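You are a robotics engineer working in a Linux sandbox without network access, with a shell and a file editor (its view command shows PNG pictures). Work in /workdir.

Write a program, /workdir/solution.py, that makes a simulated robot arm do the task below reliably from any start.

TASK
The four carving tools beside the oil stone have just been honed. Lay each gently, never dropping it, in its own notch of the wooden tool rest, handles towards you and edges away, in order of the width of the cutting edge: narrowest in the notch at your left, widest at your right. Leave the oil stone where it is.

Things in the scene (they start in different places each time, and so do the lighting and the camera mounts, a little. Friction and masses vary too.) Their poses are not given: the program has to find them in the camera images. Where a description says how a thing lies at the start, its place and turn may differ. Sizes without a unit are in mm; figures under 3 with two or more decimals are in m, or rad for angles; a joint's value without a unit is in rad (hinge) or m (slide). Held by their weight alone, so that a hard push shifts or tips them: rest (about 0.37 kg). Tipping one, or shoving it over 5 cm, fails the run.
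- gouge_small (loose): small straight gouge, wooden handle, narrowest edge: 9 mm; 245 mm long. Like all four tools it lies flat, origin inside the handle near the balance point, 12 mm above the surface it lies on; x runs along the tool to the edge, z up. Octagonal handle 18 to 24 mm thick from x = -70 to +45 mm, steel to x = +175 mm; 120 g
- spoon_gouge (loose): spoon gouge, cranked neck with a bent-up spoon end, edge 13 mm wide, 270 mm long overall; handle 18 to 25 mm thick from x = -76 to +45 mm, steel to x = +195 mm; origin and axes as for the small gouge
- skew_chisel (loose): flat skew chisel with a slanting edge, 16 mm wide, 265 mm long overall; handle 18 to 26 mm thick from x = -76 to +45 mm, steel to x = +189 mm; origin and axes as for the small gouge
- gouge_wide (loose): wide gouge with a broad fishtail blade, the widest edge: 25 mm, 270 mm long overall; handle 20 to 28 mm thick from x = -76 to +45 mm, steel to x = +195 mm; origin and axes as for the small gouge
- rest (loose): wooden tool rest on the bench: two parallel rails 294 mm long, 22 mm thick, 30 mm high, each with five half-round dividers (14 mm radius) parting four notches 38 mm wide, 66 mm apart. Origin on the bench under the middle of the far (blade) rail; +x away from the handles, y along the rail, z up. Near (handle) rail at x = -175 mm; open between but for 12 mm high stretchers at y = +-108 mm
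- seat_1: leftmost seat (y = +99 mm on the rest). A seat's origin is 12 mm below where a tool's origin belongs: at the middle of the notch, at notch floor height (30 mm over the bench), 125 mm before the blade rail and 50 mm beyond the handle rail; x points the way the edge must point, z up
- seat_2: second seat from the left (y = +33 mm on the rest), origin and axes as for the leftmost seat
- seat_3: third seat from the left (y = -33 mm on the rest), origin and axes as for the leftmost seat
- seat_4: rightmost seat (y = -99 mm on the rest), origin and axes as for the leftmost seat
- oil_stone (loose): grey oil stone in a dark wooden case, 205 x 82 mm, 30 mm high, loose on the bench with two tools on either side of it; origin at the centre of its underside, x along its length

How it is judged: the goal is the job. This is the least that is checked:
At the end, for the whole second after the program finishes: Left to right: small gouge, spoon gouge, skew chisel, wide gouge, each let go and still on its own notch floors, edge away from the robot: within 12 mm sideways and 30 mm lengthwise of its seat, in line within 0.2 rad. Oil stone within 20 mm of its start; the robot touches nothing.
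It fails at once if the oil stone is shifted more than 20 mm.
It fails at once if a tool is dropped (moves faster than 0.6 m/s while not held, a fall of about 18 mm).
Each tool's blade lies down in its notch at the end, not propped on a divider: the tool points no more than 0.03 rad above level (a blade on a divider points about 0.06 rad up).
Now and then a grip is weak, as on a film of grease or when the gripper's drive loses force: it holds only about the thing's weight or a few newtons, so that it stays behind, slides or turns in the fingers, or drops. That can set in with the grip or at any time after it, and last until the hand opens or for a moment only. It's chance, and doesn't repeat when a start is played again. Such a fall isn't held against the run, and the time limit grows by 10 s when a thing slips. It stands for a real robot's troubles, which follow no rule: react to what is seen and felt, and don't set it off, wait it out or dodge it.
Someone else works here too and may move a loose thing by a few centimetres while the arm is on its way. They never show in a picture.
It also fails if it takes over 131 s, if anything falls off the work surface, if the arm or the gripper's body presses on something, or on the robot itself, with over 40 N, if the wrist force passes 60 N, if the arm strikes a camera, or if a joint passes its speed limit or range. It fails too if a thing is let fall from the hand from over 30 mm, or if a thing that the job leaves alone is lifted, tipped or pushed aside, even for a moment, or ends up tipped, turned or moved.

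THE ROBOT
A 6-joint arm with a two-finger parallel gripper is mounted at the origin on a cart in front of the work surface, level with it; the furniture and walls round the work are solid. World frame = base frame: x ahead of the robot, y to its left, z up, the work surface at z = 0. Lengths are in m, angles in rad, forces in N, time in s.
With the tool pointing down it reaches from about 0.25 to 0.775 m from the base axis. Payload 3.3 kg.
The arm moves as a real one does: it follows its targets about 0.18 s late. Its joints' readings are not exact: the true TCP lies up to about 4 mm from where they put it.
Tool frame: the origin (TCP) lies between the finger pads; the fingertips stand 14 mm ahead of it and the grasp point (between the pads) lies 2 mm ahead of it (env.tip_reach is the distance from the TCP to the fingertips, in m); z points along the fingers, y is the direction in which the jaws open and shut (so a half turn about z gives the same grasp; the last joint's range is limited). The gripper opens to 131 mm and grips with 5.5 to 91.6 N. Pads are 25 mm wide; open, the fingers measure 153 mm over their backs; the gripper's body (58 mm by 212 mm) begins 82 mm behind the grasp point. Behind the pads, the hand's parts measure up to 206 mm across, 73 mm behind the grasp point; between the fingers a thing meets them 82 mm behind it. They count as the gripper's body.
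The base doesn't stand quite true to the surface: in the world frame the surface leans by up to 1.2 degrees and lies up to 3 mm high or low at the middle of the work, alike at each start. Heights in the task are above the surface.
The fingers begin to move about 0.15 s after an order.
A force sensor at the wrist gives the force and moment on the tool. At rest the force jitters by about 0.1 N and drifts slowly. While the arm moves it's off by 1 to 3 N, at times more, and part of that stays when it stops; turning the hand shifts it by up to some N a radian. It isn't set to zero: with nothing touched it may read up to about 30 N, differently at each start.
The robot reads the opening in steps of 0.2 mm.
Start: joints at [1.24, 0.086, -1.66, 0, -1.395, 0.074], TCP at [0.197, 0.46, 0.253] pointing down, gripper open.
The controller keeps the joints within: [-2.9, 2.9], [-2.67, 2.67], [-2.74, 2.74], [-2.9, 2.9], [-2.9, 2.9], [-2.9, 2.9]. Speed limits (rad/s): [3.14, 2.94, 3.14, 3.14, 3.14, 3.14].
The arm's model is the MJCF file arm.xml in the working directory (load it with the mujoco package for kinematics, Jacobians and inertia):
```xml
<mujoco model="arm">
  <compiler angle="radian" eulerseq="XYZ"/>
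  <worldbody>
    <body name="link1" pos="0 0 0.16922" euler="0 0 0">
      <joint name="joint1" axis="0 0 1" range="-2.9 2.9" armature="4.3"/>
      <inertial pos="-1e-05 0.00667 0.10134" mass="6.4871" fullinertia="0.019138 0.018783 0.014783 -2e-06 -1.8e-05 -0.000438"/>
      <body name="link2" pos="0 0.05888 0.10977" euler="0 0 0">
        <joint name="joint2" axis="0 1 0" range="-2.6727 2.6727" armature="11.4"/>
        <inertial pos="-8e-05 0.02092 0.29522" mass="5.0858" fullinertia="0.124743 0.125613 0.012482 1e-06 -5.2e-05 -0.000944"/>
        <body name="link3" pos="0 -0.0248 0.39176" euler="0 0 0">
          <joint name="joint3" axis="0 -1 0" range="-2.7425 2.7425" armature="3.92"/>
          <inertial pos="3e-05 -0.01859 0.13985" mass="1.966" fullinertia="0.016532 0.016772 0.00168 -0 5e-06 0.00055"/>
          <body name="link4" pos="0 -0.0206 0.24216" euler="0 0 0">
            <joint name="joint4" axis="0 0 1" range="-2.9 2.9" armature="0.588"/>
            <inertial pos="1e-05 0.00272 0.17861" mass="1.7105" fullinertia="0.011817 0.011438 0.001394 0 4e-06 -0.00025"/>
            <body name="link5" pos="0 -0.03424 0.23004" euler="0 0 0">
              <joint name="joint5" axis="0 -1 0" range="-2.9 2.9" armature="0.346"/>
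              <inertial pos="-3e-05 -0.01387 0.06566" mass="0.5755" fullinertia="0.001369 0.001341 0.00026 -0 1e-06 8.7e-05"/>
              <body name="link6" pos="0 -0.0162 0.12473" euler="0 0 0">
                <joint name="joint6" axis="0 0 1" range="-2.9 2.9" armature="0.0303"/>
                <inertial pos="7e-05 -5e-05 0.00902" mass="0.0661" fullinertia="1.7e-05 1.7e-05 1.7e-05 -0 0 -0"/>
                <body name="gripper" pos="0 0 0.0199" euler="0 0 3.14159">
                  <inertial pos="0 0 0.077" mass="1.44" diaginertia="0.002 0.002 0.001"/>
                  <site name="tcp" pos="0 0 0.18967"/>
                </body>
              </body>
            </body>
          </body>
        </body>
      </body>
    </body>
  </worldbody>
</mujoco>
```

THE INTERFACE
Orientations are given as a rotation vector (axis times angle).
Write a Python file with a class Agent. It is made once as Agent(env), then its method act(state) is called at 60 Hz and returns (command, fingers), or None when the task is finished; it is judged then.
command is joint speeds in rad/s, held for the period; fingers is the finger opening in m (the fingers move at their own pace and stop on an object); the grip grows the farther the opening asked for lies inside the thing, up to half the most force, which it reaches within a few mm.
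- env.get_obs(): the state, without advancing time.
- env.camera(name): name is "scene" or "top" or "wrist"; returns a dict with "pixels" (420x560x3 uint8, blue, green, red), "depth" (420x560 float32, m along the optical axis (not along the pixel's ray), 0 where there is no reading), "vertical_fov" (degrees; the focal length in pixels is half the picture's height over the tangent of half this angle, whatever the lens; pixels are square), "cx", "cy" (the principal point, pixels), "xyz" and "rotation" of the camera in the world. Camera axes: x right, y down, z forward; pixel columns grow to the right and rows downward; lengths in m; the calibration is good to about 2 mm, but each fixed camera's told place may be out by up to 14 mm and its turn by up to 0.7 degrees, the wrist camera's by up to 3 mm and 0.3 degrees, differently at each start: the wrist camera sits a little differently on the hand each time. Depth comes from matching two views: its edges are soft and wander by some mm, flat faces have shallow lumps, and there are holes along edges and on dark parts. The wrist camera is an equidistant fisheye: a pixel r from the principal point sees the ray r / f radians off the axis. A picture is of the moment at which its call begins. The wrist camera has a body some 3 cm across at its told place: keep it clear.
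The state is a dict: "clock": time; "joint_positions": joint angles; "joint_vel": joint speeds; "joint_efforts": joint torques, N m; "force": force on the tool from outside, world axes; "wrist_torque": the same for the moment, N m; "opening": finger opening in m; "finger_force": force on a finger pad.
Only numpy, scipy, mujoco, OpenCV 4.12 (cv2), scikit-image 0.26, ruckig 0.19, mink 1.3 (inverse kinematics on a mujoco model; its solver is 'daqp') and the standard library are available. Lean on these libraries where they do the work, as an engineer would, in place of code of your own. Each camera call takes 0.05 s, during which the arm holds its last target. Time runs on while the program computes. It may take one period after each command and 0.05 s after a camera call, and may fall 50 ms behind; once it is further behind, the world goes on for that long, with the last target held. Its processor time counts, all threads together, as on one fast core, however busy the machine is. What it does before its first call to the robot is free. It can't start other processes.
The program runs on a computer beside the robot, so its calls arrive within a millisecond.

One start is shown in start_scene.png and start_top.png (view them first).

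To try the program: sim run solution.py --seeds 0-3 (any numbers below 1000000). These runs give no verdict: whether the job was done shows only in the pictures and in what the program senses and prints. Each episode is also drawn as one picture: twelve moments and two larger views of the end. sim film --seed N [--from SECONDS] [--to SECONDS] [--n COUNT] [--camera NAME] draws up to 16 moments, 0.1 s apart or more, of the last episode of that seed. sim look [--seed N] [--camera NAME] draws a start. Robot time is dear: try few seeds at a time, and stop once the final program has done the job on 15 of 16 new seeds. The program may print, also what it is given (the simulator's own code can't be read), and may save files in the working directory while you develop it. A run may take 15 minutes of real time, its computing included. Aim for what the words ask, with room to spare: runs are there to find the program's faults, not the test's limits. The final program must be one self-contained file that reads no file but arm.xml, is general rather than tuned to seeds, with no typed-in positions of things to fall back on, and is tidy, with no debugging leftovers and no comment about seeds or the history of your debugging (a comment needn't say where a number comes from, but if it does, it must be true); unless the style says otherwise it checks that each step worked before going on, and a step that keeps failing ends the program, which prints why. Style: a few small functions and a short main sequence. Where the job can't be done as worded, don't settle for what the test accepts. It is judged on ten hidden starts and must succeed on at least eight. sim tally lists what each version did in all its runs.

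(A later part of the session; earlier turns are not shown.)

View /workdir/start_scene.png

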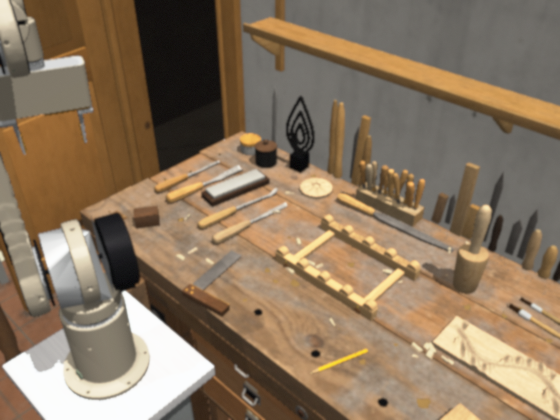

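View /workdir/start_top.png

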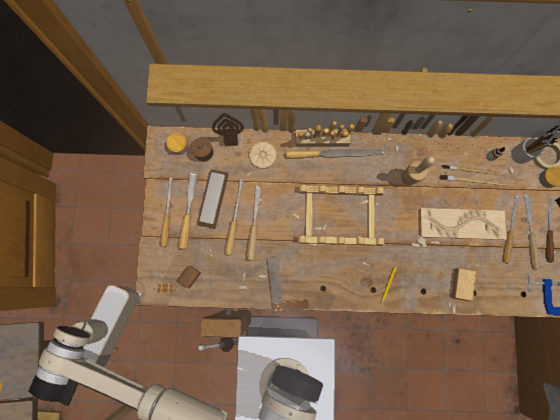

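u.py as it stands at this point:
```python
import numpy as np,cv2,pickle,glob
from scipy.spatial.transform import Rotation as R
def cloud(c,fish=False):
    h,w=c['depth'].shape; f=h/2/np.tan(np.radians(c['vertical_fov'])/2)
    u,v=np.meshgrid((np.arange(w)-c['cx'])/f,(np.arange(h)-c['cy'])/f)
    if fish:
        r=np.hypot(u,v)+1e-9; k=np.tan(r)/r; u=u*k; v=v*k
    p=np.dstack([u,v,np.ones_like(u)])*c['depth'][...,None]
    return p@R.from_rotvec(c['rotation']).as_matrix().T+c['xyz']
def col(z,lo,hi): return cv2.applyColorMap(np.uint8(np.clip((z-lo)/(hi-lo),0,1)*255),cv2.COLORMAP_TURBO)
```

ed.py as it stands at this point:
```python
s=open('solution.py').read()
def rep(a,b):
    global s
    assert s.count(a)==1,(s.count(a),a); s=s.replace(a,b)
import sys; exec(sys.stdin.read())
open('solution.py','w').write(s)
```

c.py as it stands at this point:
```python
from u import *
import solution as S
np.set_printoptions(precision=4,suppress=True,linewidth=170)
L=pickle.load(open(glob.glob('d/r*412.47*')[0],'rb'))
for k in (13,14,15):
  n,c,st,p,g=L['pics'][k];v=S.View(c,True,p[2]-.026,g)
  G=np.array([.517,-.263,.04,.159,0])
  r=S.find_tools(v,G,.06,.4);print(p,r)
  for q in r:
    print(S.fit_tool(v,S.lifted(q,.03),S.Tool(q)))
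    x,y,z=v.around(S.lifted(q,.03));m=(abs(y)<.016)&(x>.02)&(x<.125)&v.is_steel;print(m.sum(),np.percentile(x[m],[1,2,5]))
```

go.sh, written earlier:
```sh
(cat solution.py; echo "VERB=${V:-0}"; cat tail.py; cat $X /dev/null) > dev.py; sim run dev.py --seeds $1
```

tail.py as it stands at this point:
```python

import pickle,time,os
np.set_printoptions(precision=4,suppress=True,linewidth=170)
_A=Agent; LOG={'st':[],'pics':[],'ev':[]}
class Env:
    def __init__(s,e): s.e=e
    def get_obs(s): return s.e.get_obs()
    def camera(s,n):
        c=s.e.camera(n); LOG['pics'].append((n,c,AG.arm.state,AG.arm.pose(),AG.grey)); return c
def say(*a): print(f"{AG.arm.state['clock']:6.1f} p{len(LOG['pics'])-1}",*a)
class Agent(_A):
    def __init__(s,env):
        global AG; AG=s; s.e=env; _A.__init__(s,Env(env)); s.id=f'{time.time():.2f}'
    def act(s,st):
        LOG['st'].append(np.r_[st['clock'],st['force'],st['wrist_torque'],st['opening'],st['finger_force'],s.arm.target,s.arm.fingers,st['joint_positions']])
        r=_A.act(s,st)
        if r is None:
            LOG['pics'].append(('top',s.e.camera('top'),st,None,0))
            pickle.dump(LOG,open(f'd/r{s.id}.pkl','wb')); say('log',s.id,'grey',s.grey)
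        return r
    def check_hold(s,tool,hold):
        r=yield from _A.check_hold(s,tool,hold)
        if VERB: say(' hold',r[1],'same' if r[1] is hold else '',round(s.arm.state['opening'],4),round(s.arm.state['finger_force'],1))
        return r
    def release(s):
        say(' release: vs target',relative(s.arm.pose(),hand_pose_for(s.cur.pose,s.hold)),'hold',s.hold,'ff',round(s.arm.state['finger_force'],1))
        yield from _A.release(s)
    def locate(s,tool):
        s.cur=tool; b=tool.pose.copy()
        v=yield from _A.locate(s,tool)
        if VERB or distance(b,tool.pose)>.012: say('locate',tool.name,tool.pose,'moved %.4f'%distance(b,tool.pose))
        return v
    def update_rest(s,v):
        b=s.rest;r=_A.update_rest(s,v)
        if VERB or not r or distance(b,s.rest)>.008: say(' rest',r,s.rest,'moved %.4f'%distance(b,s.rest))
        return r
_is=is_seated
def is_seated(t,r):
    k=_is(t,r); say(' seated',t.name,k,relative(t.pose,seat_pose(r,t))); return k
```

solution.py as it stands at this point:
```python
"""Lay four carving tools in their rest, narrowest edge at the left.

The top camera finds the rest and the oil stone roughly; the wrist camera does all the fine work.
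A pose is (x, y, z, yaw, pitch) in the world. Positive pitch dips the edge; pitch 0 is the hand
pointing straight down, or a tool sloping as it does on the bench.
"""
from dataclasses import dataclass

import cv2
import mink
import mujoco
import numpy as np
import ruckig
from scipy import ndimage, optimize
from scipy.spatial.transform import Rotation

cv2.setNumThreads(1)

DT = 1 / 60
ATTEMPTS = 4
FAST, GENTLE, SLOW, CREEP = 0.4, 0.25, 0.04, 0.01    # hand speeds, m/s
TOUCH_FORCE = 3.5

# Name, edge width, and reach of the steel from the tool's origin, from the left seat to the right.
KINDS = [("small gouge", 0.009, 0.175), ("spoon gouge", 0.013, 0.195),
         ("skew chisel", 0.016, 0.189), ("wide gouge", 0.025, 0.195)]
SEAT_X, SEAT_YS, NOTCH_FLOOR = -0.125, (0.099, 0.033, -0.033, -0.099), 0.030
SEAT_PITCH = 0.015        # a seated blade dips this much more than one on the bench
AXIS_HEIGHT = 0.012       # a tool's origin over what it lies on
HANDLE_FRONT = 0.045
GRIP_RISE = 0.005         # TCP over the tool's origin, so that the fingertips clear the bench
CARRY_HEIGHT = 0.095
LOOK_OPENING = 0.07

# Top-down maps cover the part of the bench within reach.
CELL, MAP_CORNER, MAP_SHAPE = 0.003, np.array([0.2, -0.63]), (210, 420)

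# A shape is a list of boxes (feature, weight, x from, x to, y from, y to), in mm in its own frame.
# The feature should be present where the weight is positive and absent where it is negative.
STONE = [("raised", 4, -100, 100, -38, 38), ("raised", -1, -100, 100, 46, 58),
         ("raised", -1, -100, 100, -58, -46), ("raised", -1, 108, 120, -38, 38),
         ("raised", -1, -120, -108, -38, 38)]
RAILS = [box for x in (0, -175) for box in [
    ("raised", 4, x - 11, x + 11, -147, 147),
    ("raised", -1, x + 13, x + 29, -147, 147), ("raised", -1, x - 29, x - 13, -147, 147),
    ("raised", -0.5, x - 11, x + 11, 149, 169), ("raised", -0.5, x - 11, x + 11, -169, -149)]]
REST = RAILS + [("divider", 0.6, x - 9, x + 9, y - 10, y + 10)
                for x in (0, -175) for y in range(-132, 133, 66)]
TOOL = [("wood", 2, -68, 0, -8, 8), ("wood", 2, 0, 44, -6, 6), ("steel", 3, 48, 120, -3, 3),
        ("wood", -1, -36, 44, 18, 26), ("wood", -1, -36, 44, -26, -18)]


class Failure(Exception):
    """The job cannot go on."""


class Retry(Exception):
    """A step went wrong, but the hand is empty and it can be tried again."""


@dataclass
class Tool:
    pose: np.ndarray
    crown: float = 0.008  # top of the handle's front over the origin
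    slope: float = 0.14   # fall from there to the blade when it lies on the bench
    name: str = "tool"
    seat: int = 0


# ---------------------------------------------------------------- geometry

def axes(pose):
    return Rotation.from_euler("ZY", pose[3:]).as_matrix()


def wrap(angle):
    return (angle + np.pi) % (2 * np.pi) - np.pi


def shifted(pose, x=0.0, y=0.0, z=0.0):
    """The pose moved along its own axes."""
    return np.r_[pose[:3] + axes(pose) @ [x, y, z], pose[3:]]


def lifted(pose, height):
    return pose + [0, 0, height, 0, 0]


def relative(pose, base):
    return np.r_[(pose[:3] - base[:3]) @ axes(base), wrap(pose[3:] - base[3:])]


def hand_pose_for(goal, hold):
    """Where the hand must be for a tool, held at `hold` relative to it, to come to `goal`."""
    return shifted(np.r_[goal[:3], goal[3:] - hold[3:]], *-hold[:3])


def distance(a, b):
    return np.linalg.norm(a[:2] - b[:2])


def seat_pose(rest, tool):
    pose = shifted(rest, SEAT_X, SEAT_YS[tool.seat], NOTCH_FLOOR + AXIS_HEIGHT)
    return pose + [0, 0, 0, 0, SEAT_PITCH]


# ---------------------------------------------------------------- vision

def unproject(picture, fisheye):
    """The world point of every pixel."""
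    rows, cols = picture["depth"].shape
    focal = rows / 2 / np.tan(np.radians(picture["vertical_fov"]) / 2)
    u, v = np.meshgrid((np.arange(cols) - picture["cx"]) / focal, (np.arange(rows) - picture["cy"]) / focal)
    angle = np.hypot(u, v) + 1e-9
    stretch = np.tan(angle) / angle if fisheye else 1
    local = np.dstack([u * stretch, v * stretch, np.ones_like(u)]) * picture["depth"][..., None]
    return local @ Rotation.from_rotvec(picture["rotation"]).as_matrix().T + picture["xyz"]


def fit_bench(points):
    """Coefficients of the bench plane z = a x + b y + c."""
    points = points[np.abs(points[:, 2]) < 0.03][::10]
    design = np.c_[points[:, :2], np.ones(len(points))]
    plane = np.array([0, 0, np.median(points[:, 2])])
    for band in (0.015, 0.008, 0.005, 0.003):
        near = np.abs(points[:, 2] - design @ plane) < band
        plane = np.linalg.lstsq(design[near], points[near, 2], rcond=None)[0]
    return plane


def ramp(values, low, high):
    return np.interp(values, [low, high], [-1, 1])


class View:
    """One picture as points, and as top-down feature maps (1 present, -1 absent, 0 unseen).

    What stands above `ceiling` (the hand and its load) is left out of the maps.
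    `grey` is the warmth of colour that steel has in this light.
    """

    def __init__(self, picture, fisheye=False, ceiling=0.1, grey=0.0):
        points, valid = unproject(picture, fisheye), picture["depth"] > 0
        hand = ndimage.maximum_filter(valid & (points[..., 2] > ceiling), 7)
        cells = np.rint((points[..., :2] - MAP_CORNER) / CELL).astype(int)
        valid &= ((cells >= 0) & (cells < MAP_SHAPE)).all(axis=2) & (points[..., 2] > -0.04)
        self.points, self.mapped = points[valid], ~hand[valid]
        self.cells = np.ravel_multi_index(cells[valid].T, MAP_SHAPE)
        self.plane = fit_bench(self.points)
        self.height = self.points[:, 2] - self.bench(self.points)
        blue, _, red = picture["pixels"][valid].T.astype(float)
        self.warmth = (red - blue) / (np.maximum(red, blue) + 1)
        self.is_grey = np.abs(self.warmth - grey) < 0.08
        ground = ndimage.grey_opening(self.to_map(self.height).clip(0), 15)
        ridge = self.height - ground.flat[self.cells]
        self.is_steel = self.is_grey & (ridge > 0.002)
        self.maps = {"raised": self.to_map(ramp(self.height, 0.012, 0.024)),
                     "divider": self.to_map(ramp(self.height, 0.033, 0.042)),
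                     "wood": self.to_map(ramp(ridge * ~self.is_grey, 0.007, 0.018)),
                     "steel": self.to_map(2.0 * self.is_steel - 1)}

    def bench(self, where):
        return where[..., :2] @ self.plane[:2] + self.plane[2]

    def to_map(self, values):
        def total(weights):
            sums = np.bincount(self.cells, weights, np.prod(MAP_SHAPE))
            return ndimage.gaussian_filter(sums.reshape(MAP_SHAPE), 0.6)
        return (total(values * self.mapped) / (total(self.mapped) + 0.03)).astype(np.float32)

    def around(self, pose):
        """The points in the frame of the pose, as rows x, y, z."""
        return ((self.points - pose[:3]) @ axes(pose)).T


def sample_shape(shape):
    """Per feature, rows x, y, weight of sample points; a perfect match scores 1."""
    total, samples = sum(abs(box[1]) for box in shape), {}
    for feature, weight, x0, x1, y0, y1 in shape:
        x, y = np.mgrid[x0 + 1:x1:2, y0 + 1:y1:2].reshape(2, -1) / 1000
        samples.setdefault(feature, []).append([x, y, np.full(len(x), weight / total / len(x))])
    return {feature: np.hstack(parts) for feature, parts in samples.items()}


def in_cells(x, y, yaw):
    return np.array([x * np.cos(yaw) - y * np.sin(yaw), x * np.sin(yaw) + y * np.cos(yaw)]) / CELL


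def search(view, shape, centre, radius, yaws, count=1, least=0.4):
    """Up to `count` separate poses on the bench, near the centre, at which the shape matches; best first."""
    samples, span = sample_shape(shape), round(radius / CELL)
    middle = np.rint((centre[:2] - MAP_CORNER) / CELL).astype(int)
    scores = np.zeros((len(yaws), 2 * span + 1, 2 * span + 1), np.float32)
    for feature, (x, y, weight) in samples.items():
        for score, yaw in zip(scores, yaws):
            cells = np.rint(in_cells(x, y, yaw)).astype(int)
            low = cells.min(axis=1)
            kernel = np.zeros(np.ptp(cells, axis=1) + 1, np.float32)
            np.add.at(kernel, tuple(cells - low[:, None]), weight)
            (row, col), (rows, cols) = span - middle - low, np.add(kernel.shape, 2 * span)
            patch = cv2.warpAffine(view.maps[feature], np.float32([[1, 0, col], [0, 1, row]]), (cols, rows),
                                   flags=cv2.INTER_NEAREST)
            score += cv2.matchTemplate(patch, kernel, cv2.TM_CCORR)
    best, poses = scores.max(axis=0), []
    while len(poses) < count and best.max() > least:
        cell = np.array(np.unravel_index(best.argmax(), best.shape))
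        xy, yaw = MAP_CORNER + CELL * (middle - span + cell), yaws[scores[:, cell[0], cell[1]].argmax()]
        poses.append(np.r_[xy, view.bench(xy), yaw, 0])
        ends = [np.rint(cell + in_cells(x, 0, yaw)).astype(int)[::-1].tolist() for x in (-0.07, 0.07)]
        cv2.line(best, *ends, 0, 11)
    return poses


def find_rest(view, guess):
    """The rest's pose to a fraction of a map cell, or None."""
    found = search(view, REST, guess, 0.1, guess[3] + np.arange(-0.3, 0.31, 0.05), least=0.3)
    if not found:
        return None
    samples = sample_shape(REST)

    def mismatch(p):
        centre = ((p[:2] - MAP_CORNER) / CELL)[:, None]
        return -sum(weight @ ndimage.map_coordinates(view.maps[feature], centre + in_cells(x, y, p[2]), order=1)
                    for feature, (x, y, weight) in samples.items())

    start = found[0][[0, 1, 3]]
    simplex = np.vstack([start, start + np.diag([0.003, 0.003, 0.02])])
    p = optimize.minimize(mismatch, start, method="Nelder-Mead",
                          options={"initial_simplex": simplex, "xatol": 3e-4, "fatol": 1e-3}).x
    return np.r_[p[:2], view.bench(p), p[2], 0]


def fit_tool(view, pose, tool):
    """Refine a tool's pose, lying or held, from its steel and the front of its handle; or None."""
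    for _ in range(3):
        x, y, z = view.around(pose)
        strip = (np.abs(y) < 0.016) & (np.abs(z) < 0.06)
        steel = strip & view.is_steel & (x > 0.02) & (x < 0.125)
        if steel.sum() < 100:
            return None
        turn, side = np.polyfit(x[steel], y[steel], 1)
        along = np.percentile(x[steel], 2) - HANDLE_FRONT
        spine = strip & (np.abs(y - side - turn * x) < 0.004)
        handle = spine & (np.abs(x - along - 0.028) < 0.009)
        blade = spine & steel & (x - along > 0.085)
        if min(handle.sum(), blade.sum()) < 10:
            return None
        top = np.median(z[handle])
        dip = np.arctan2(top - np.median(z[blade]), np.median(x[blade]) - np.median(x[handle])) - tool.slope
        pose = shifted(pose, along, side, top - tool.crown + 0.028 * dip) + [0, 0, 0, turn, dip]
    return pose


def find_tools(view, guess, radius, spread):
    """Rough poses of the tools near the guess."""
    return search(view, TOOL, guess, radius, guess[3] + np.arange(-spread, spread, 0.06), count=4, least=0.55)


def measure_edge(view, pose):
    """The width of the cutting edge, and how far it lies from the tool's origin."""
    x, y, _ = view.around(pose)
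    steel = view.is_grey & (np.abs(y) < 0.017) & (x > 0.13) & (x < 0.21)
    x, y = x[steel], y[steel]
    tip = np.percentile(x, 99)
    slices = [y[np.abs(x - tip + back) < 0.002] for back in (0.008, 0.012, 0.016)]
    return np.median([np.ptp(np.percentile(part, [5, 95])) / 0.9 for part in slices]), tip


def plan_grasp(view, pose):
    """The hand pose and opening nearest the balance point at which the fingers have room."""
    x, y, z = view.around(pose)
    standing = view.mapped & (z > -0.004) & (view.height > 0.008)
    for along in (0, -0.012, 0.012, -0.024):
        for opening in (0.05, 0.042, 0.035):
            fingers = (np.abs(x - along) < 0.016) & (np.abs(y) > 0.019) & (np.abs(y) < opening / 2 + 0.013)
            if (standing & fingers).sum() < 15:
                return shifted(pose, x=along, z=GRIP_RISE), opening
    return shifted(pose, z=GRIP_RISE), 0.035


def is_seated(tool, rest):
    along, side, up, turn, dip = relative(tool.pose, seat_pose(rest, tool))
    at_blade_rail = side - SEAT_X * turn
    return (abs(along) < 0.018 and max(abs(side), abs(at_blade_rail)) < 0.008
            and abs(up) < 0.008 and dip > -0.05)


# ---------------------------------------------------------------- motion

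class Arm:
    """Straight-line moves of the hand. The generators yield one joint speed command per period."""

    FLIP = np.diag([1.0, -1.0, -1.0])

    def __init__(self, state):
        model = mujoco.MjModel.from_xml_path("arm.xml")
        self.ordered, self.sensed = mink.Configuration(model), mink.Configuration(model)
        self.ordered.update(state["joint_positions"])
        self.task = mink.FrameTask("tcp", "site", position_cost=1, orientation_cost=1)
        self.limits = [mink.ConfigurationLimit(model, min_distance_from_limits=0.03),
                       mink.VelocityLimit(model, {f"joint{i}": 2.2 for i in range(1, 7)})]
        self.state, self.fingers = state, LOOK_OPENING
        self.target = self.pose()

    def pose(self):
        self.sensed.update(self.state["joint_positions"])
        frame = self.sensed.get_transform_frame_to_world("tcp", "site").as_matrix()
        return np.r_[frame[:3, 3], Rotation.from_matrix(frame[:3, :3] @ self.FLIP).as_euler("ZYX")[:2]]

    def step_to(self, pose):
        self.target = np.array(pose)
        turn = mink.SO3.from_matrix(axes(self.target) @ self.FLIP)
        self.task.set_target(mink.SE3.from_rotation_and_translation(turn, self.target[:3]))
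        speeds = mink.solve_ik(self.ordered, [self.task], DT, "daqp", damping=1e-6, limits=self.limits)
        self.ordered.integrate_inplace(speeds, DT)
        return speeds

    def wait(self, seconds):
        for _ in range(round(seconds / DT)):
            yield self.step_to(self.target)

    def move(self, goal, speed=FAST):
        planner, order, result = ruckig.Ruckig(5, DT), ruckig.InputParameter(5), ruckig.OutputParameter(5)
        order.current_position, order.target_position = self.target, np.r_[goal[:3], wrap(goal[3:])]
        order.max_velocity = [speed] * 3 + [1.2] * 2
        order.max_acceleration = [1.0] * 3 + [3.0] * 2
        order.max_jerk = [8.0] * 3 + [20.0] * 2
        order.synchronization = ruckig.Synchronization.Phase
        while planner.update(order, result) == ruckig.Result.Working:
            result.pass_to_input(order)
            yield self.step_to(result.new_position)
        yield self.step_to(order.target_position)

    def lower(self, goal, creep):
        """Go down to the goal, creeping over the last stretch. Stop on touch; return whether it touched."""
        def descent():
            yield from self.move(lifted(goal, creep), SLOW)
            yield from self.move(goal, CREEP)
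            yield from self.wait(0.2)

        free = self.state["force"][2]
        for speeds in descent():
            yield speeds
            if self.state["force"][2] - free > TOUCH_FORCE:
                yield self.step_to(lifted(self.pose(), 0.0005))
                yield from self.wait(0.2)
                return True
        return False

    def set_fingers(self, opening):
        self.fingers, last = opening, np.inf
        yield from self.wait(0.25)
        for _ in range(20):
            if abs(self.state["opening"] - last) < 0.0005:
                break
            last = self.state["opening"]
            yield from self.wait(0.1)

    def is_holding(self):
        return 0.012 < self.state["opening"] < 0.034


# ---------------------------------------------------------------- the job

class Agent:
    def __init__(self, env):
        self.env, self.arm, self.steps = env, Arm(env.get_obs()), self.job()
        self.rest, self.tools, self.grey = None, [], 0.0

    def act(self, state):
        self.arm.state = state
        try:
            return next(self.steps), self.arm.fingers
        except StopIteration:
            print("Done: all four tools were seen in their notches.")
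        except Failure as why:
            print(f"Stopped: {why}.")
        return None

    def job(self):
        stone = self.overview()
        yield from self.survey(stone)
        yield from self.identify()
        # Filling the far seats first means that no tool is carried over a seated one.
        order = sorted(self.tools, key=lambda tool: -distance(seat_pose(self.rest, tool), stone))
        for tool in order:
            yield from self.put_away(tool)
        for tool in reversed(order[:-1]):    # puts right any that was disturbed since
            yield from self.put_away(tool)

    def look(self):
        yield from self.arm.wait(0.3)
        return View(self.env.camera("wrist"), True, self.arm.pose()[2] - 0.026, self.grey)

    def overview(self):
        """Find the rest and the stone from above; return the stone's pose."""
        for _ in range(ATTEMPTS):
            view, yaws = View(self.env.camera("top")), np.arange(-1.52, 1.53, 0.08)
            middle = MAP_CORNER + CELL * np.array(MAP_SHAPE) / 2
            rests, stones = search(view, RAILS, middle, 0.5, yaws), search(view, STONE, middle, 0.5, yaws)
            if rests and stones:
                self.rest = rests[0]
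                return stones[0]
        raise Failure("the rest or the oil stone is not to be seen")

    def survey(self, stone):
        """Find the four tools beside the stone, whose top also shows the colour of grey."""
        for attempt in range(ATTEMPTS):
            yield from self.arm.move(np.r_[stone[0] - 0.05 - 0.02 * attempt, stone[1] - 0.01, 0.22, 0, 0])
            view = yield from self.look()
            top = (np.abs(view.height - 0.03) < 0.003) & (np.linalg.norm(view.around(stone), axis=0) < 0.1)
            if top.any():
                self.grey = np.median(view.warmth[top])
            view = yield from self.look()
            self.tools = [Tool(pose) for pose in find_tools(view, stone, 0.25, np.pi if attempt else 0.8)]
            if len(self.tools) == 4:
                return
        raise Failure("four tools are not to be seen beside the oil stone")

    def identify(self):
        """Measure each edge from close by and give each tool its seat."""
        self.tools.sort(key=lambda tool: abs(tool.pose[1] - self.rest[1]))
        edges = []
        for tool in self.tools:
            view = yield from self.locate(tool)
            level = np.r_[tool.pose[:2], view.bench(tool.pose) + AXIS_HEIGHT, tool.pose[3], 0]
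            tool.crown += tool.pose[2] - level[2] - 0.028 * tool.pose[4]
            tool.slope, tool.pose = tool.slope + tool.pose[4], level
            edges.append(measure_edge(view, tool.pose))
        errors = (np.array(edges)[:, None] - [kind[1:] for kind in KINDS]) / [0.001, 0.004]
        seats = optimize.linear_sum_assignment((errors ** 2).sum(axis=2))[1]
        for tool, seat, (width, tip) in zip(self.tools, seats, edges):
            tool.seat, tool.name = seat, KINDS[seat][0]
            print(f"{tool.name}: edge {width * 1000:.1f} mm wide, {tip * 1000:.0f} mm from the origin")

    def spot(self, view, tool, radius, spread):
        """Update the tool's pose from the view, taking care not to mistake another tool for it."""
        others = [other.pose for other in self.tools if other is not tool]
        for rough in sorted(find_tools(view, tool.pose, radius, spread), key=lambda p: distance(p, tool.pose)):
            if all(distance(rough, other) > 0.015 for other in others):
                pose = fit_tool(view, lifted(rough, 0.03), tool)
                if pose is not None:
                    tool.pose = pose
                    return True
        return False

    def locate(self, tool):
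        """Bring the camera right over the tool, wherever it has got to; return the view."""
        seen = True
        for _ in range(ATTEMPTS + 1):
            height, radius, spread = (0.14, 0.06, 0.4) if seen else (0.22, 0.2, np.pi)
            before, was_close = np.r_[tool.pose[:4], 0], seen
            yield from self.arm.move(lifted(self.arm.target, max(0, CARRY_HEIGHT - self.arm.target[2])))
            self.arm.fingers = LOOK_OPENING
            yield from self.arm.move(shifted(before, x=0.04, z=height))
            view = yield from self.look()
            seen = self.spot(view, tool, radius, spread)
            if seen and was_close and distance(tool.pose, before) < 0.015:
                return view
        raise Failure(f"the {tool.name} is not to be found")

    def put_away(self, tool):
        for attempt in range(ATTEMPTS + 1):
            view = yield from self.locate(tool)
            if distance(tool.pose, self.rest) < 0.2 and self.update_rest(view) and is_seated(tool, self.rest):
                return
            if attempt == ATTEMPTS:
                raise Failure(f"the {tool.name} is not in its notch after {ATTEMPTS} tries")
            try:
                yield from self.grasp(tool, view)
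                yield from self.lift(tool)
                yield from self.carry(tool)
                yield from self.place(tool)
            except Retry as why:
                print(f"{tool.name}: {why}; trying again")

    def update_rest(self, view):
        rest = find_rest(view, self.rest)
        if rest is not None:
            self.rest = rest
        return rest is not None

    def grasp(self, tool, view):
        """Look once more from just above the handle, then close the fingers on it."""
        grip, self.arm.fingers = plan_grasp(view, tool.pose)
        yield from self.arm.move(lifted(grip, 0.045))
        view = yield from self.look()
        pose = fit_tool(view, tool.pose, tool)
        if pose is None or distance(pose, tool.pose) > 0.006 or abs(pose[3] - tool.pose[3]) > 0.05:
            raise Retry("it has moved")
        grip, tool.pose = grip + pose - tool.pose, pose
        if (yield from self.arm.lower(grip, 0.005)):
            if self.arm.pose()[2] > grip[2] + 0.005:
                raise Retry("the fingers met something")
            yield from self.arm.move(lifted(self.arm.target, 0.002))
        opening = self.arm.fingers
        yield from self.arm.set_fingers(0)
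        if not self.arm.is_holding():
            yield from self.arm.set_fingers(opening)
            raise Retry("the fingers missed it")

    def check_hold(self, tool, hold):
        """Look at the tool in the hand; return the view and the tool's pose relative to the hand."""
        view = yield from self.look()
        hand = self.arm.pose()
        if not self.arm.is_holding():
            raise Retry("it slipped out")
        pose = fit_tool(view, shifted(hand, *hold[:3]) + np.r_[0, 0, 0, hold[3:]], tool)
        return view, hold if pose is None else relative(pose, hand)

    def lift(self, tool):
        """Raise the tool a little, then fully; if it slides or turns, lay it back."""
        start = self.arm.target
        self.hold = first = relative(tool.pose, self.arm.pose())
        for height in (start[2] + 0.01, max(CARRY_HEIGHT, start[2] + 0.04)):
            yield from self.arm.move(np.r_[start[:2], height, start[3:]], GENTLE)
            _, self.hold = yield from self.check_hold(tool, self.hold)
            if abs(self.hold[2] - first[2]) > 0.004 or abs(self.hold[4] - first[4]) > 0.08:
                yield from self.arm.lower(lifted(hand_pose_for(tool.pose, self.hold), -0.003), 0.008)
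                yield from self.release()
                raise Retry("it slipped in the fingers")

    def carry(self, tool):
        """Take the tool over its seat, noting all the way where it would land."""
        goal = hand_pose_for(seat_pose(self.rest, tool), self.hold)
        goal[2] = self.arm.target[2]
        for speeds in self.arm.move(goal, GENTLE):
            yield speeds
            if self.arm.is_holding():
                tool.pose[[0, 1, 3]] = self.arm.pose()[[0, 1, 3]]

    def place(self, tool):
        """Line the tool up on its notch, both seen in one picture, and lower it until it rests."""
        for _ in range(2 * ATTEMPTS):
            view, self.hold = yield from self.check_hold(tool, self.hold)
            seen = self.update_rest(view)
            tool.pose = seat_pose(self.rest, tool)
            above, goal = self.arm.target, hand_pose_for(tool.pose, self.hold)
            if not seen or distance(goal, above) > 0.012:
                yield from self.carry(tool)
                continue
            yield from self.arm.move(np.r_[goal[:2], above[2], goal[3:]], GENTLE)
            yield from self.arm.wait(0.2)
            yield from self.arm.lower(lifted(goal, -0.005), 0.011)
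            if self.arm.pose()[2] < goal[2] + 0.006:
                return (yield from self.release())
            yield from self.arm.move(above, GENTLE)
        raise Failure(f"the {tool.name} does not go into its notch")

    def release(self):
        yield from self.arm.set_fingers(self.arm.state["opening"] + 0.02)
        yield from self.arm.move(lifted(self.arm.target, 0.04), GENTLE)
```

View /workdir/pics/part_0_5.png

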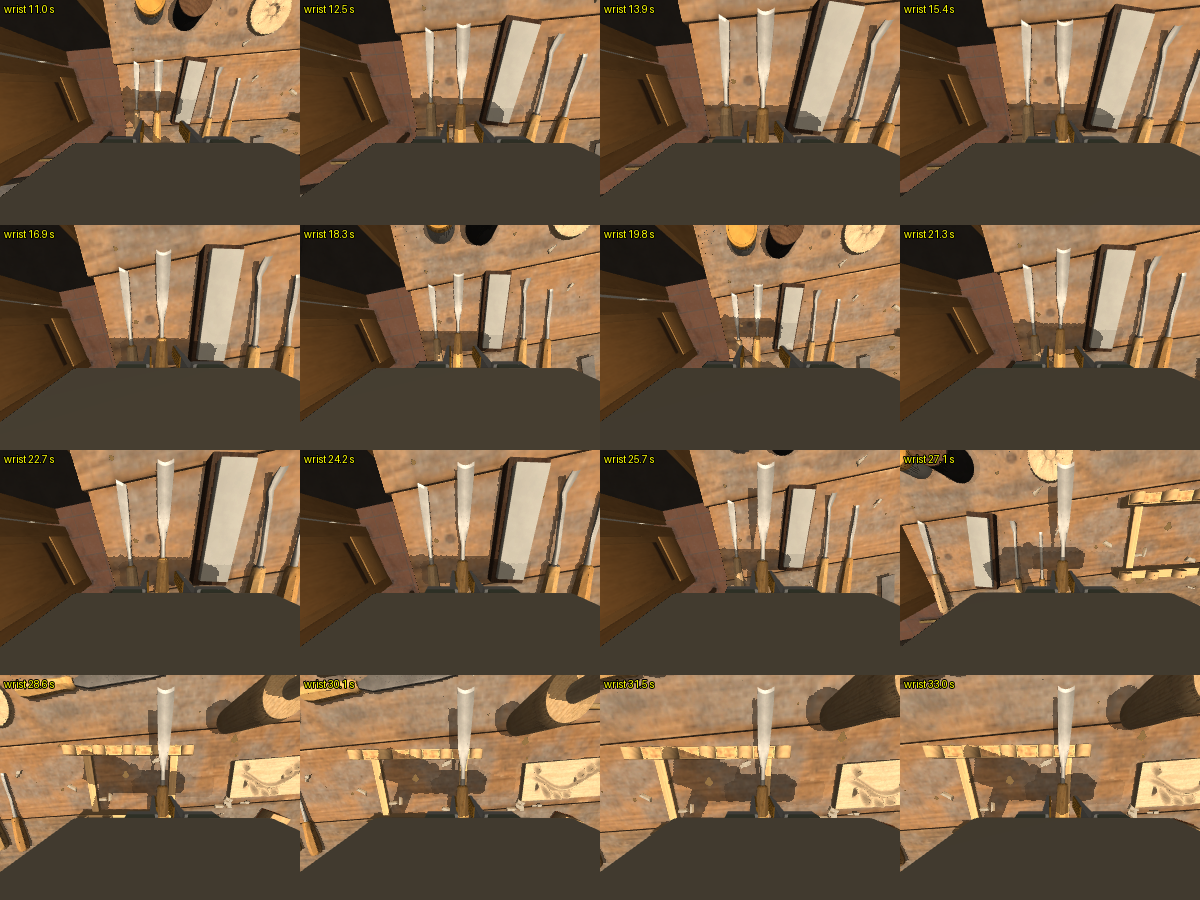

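```bash
cd /workdir; cat > conv.py <<'E'
from u import *
import os
for f,seed in (('519.67',1),('719.06',3),('718.96',4),('719.09',5),('745.38',6),('887.24',7)):
    U=pickle._Unpickler(open(glob.glob(f'd/r*{f}*')[0],'rb'))
    try: pics=U.load()['pics']
    except Exception: pics=[v for v in U.memo.values() if isinstance(v,tuple) and len(v)==5 and isinstance(v[0],str) and v[0] in('top','wrist')]
    os.makedirs(f'd/s{seed}',exist_ok=True)
    for k,p in enumerate(pics): pickle.dump(p,open(f'd/s{seed}/{k}.pkl','wb'))
    print(seed,len(pics))
E
python conv.py; rm d/r*.pkl
python - <<'E'
s=open('tail.py').read()
s=s.replace("LOG['pics'].append((n,c,AG.arm.state,AG.arm.pose(),AG.grey)); return c","pickle.dump((n,c,AG.arm.state,AG.arm.pose(),AG.grey),open(f\"d/{AG.id}/{len(LOG['pics'])}.pkl\",'wb')); LOG['pics'].append(0); return c")
s=s.replace("s.id=f'{time.time():.2f}'","s.id=f'r{time.time()%1e5:.3f}'; os.makedirs('d/'+s.id); print('log',s.id)")
s=s.replace("            LOG['pics'].append(('top',s.e.camera('top'),st,None,0))\n","").replace("f'd/r{s.id}.pkl'","f'd/{s.id}/log.pkl'")
open('tail.py','w').write(s)
E
cat >> u.py <<'E'
import solution as S
np.set_printoptions(precision=4,suppress=True,linewidth=170)
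def load(run,k):
    n,c,st,p,g=pickle.load(open(f'd/{run}/{k}.pkl','rb')); return c,p,g
def view(run,k):
    c,p,g=load(run,k); return S.View(c,True,p[2]-.026,g)
E
cat > x1.py <<'E'

def ident(s):
    say([t.pose for t in s.tools]); raise Failure('probe'); yield
Agent.identify=ident
E
X=x1.py bash go.sh 2
python -c "
from u import *
o=[]
for r,k in(('s5',9),('s5',10),('s5',13),('s5',19)):
  c,p,g=load(r,k);b,_,R_=c['pixels'].astype(float).transpose(2,0,1);w=(R_-b)/(np.maximum(R_,b)+1);print(p,g)
  o.append(np.hstack([c['pixels'],col(w-g,-.1,.3),np.dstack([np.uint8(abs(w-g)<.08)*255]*3)]))
cv2.imwrite('m.png',np.vstack(o))"
```

View /workdir/m.png

```text
1 36
3 36
4 35
5 40
6 35
7 36
seed 2: ran (5.38 s, 0.24 s of it while the program computed)
  peaks (forces smoothed over 0.04 s; joint_speed as a share of its limit): {'wrist_N': 1.8, 'joint_speed': 0.36}
  printed:
    log r27092.147
       3.9 p4 [array([ 0.521 ,  0.066 , -0.0039, -0.1416,  0.    ]), array([ 0.491 , -0.168 , -0.0022, -0.1416,  0.    ]), array([ 0.509 , -0.003 , -0.0034, -0.1416,  0.    ]), array([ 0.776 , -0.054 , -0.0015, -1.5216,  0.    ])]
    Stopped: probe.
       3.9 p4 log r27092.147 grey 0.11794871794871795
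seed 2 drawn, picture: /workdir/pics/film_11_2.png
1 run
[ 0.5309  0.396   0.1294 -0.0618 -0.0005] 0.12554112554112554
[ 0.5398  0.4626  0.1287 -0.1215 -0.0005] 0.12554112554112554
[ 0.4922  0.3994  0.0207 -0.0917 -0.03  ] 0.12554112554112554
[ 0.5355 -0.2904  0.0959 -0.0832 -0.0069] 0.12554112554112554
```

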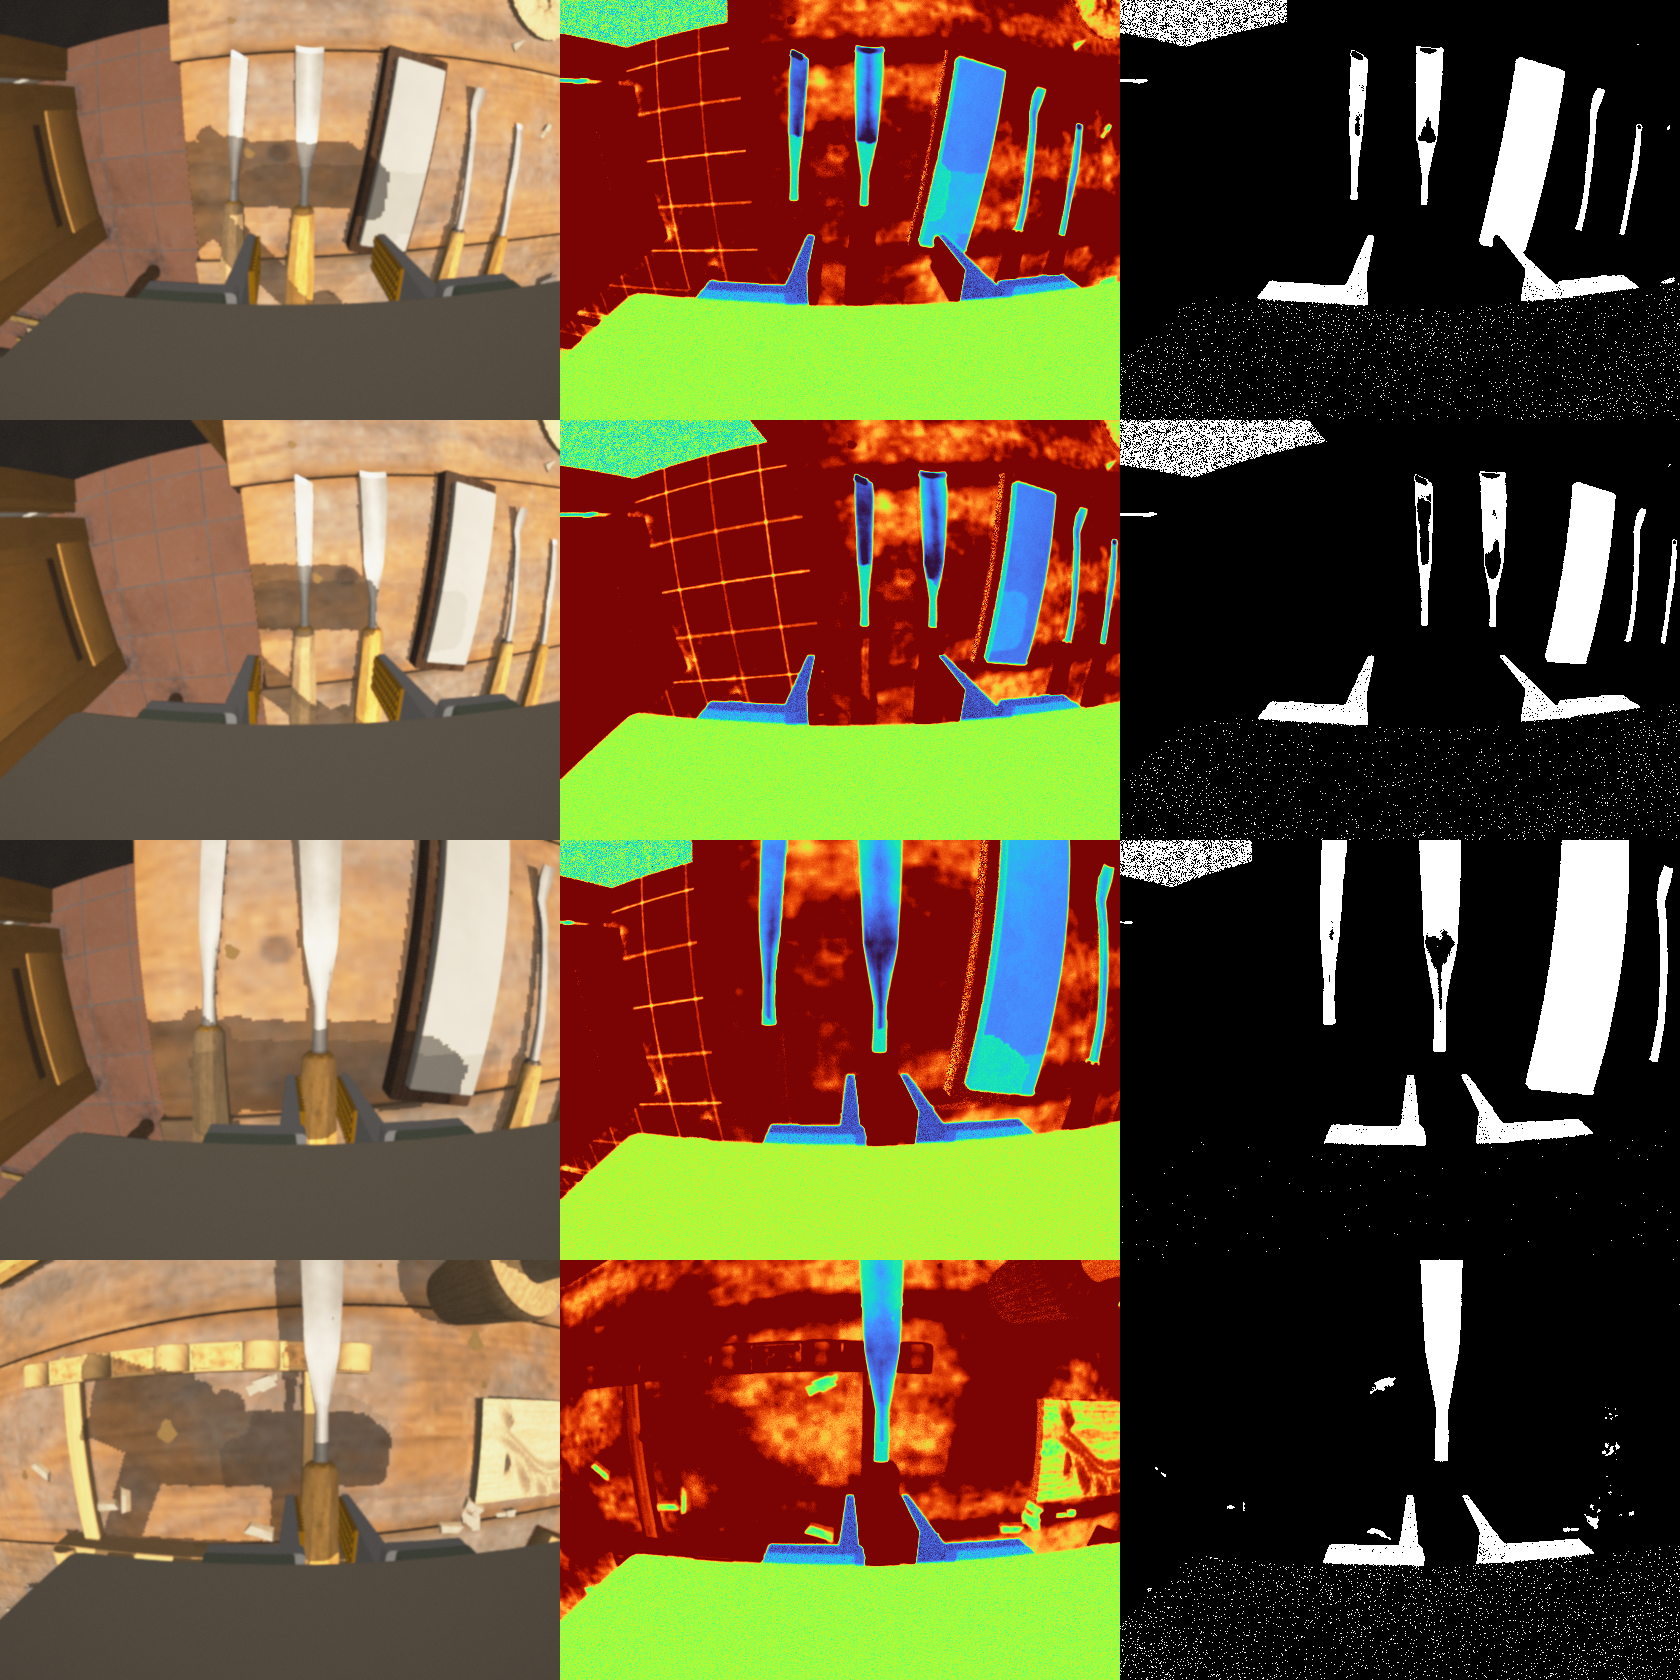

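```bash
cd /workdir; mv d/r27092.147 d/s2; python -c "
from u import *
o=[]
for r,k in(('s2',2),('s2',4)):
  c,p,g=load(r,k);v=view(r,k)
  o.append(np.hstack([c['pixels']]+[cv2.resize(col(v.maps[m][::-1,::-1][10:150,140:327],-1,1),(560,420)) for m in('wood','steel')]))
cv2.imwrite('m.png',np.vstack(o))
for s in range(1,8):
  for k in (2,4,7):
    if s==2 and k>4: continue
    v=view(f's{s}',k);c,p,g=load(f's{s}',k)
    b=v.warmth[abs(v.height)<.0015]; st=v.warmth[(v.warmth<g+.13)&(v.height>.004)&(v.height<.016)]
    print(s,k,round(g,3),'bench',np.percentile(b,[.5,5,50]),'steel',np.percentile(st,[5,50,80]))
"
```

View /workdir/m.png

```text
1 2 0.189 bench [0.3182 0.3509 0.4423] steel [0.1859 0.199  0.2287]
1 4 0.189 bench [0.2967 0.3498 0.4506] steel [0.18   0.1949 0.2095]
1 7 0.189 bench [0.2955 0.3507 0.4494] steel [0.1806 0.196  0.2154]
2 2 0.118 bench [0.2471 0.2806 0.3855] steel [0.0881 0.1371 0.1557]
2 4 0.118 bench [0.2483 0.281  0.382 ] steel [0.0925 0.128  0.1538]
3 2 0.109 bench [0.2393 0.2805 0.3911] steel [0.0696 0.112  0.1445]
3 4 0.109 bench [0.2469 0.2892 0.4   ] steel [0.0746 0.1121 0.1255]
3 7 0.109 bench [0.2471 0.2835 0.3977] steel [0.0657 0.1124 0.1371]
4 2 0.119 bench [0.2579 0.2886 0.3899] steel [0.1088 0.1418 0.1603]
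4 4 0.119 bench [0.2651 0.2919 0.3933] steel [0.1092 0.1215 0.1394]
4 7 0.119 bench [0.2515 0.2838 0.3764] steel [0.1092 0.1225 0.1572]
5 2 0.143 bench [0.2941 0.3301 0.4375] steel [0.089  0.1557 0.1967]
5 4 0.143 bench [0.2956 0.3312 0.4341] steel [0.083  0.1522 0.1974]
5 7 0.126 bench [0.2947 0.3316 0.446 ] steel [0.0917 0.15   0.1818]
6 2 0.089 bench [0.2324 0.2671 0.3741] steel [0.0829 0.114  0.1327]
6 4 0.089 bench [0.2411 0.2708 0.3706] steel [0.08   0.0947 0.128 ]
6 7 0.089 bench [0.2414 0.274  0.3841] steel [0.0763 0.092  0.1165]
7 2 0.108 bench [0.2573 0.2968 0.4038] steel [0.0985 0.1128 0.1441]
7 4 0.108 bench [0.2553 0.295  0.406 ] steel [0.0932 0.1111 0.1364]
7 7 0.108 bench [0.2501 0.2933 0.4051] steel [0.0714 0.1095 0.1229]
```

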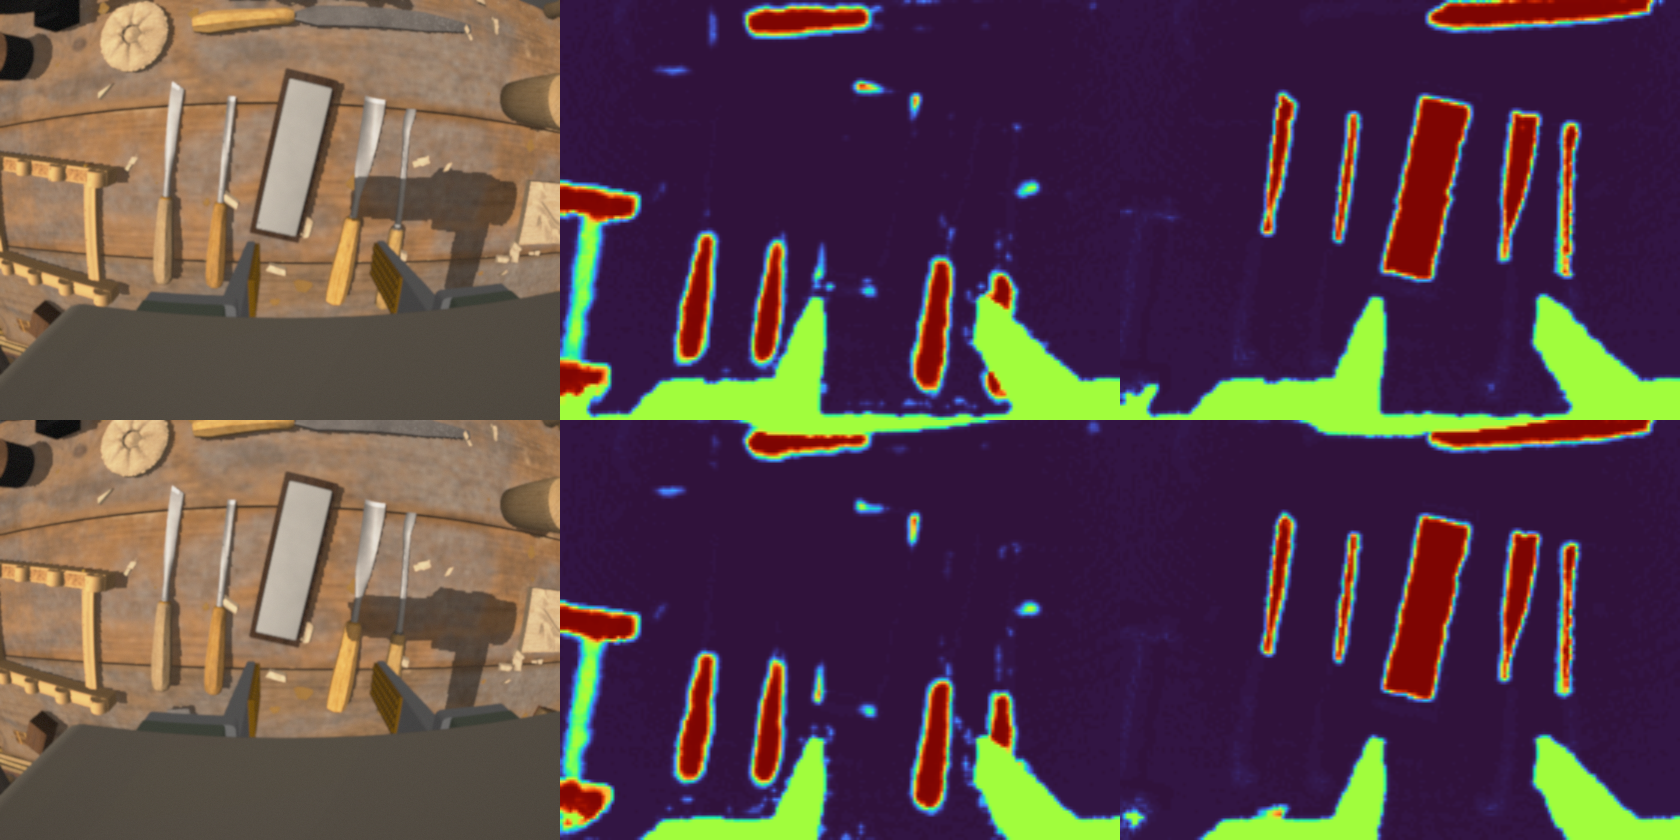

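```bash
cd /workdir; python ed.py <<'E'
rep("TOUCH_FORCE = 3.5\n","TOUCH_FORCE, FIRM_GRIP = 3.5, 20.0                    # N\nFORWARD_LIMIT = 0.65                                 # keeps the hand and wrist off the wall shelf\n")
rep("    `grey` is the warmth of colour that steel has in this light.","    Colours less warm than `grey` count as grey.")
rep('''        blue, _, red = picture["pixels"][valid].T.astype(float)
        self.warmth = (red - blue) / (np.maximum(red, blue) + 1)
        self.is_grey = np.abs(self.warmth - grey) < 0.08
        ground = ndimage.grey_opening(self.to_map(self.height).clip(0), 15)
''','''        blue, _, red = cv2.split(picture["pixels"].astype(float))
        warmth = (red - blue) / (np.maximum(red, blue) + 1)
        self.warmth, self.patch = warmth[valid], ndimage.label(warmth < grey)[0][valid]
        self.is_grey = self.patch > 0
        disc = cv2.getStructuringElement(cv2.MORPH_ELLIPSE, (13, 13))    # wider than a handle or a rail
        ground = cv2.morphologyEx(self.to_map(self.height).clip(0), cv2.MORPH_OPEN, disc)
''')
rep('''        return ((self.points - pose[:3]) @ axes(pose)).T
''','''        return ((self.points - pose[:3]) @ axes(pose)).T

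    def main_patch(self, chosen):
        """Those of the chosen grey points that lie in the largest connected patch."""
        return chosen & (self.patch == np.bincount(self.patch[chosen], minlength=1).argmax())
''')
rep("steel = strip & view.is_steel & (x > 0.02) & (x < 0.125)","steel = view.main_patch(strip & view.is_steel & (x > 0.02) & (x < 0.125))")
rep("steel = view.is_grey & (np.abs(y) < 0.017) & (x > 0.13) & (x < 0.21)","steel = view.main_patch(view.is_grey & (np.abs(y) < 0.017) & (x > 0.1) & (x < 0.21))")
rep('''    return search(view, TOOL, guess, radius, guess[3] + np.arange(-spread, spread, 0.06), count=4, least=0.55)
''','''    poses = search(view, TOOL, guess, radius, guess[3] + np.arange(-spread, spread, 0.06), count=5, least=0.5)
    return [pose for pose in poses if pose[0] < FORWARD_LIMIT - 0.04]
''')
rep('''    def move(self, goal, speed=FAST):
''','''    def move(self, goal, speed=FAST):
        if goal[0] > FORWARD_LIMIT:
            raise Failure("the hand would have to go too near the wall")
''')
a=s.index('        """Find the four tools beside');b=s.index('        raise Failure("four tools')
s=s[:a]+'''        """Find the four tools beside the stone, whose top also shows what grey looks like in this light."""
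        handles = np.r_[stone[0] - 0.1, stone[1:3], 0, 0]
        for attempt, side in enumerate((0, 0.04, -0.04)):
            yield from self.arm.move(shifted(handles, y=side, z=0.23 + 0.02 * attempt))
            view = yield from self.look()
            top = (np.abs(view.height - 0.03) < 0.003) & (np.linalg.norm(view.around(stone), axis=0) < 0.1)
            if top.any():
                self.grey = (2 * np.median(view.warmth[top]) + np.median(view.warmth[view.height < 0.002])) / 3
            view = yield from self.look()
            self.tools = [Tool(pose) for pose in find_tools(view, handles, 0.24, np.pi if attempt else 0.8)[:4]]
            if len(self.tools) == 4:
                return
'''+s[b:]
rep('''        pose = fit_tool(view, shifted(hand, *hold[:3]) + np.r_[0, 0, 0, hold[3:]], tool)
        return view, hold if pose is None else relative(pose, hand)
''','''        for dip in (hold[4], 0, 0.6, -0.6):
            pose = fit_tool(view, shifted(hand, *hold[:3]) + [0, 0, 0, 0, dip], tool)
            if pose is not None and np.all(np.abs(relative(pose, hand)[[1, 3]]) < [0.008, 0.1]):
                return view, relative(pose, hand)
        return view, hold
''')
rep('''        if not self.arm.is_holding():
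            yield from self.arm.set_fingers(opening)
            raise Retry("the fingers missed it")''','''        if not self.arm.is_holding() or self.arm.state["finger_force"] < FIRM_GRIP:
            yield from self.arm.set_fingers(opening)
            raise Retry("the fingers got no firm hold")''')
E
cat > c.py <<'E'
from u import *
import os
for s in range(1,8):
  r=f's{s}';v=view(r,2);g=load(r,2)[2];G=(2*g+np.median(v.warmth[v.height<.002]))/3;print('seed',s,G)
  for k in range(2,len(glob.glob(f'd/{r}/*'))-1):
    c,p,_=load(r,k);st=pickle.load(open(f'd/{r}/{k}.pkl','rb'))[2];v=S.View(c,True,p[2]-.026,G)
    if st['opening']<.034:
        q=S.fit_tool(v,S.lifted(p,-.005),S.Tool(p)); h=S.relative(q,p)
        if abs(h[0])>.002 or abs(h[1])>.003 or abs(h[3])>.02 or abs(h[4])>.03:print(' hold',k,h)
    elif k<7 and p[2]<.17:
        q=S.find_tools(v,S.shifted(p,-.04),.04,.3);q=S.fit_tool(v,S.lifted(q[0],.03),S.Tool(p));q[4]=0;print(' edge',np.array(S.measure_edge(v,q))*1000)
    elif p[2]>.2: print(' n',len(S.find_tools(v,S.shifted(p,-.04),.24,.8)))
E
python c.py
```

```text
seed 1 0.27414839858944995
 n 4
 edge [ 15.0547 181.471 ]
 edge [ 24.3152 188.6823]
 edge [  8.1401 171.2109]
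 edge [ 12.4023 193.3529]
 hold 29 [-0.003   0.0028 -0.0079  0.0009  0.0058]
 hold 30 [-0.0029  0.0023 -0.008   0.0084  0.0034]
seed 2 0.20826210826210825
 n 3
 n 4
 n 4
seed 3 0.20409839765290003
 n 4
 edge [ 24.2858 188.7011]
 edge [  8.0558 171.0307]
 edge [ 12.5193 194.9501]
 edge [ 15.8877 181.5075]
seed 4 0.2106231846547609
 n 4
 edge [ 23.4607 189.8304]
 edge [ 15.2292 181.9963]
 edge [ 12.1783 193.0192]
 edge [  8.1211 170.742 ]
seed 5 0.2423318385650224
 n 3
 n 4
 n 4
 n 4
 n 4
 hold 13 [-0.0126 -0.0001 -0.0091 -0.0019  0.041 ]
 hold 17 [-0.0052 -0.0002 -0.0043 -0.0033  0.0445]
 hold 18 [-0.0052 -0.0007 -0.0044  0.0028  0.0442]
 hold 19 [-0.0053 -0.0011 -0.0042  0.0042  0.0451]
 hold 23 [-0.0011  0.0002 -0.0031  0.0017  0.0338]
 hold 24 [-0.0006  0.     -0.003   0.0022  0.0345]
 hold 25 [-0.0007  0.0003 -0.003  -0.0024  0.034 ]
seed 6 0.18489954452734234
 n 4
 edge [  8.2343 171.2468]
 edge [ 12.4135 194.5569]
 edge [ 25.2499 190.613 ]
 edge [ 15.7279 183.264 ]
seed 7 0.20784575124672888
 n 4
 edge [ 15.827  182.4656]
 edge [  9.2142 171.7492]
 edge [ 24.59   189.9891]
 edge [ 12.0608 194.5081]
```

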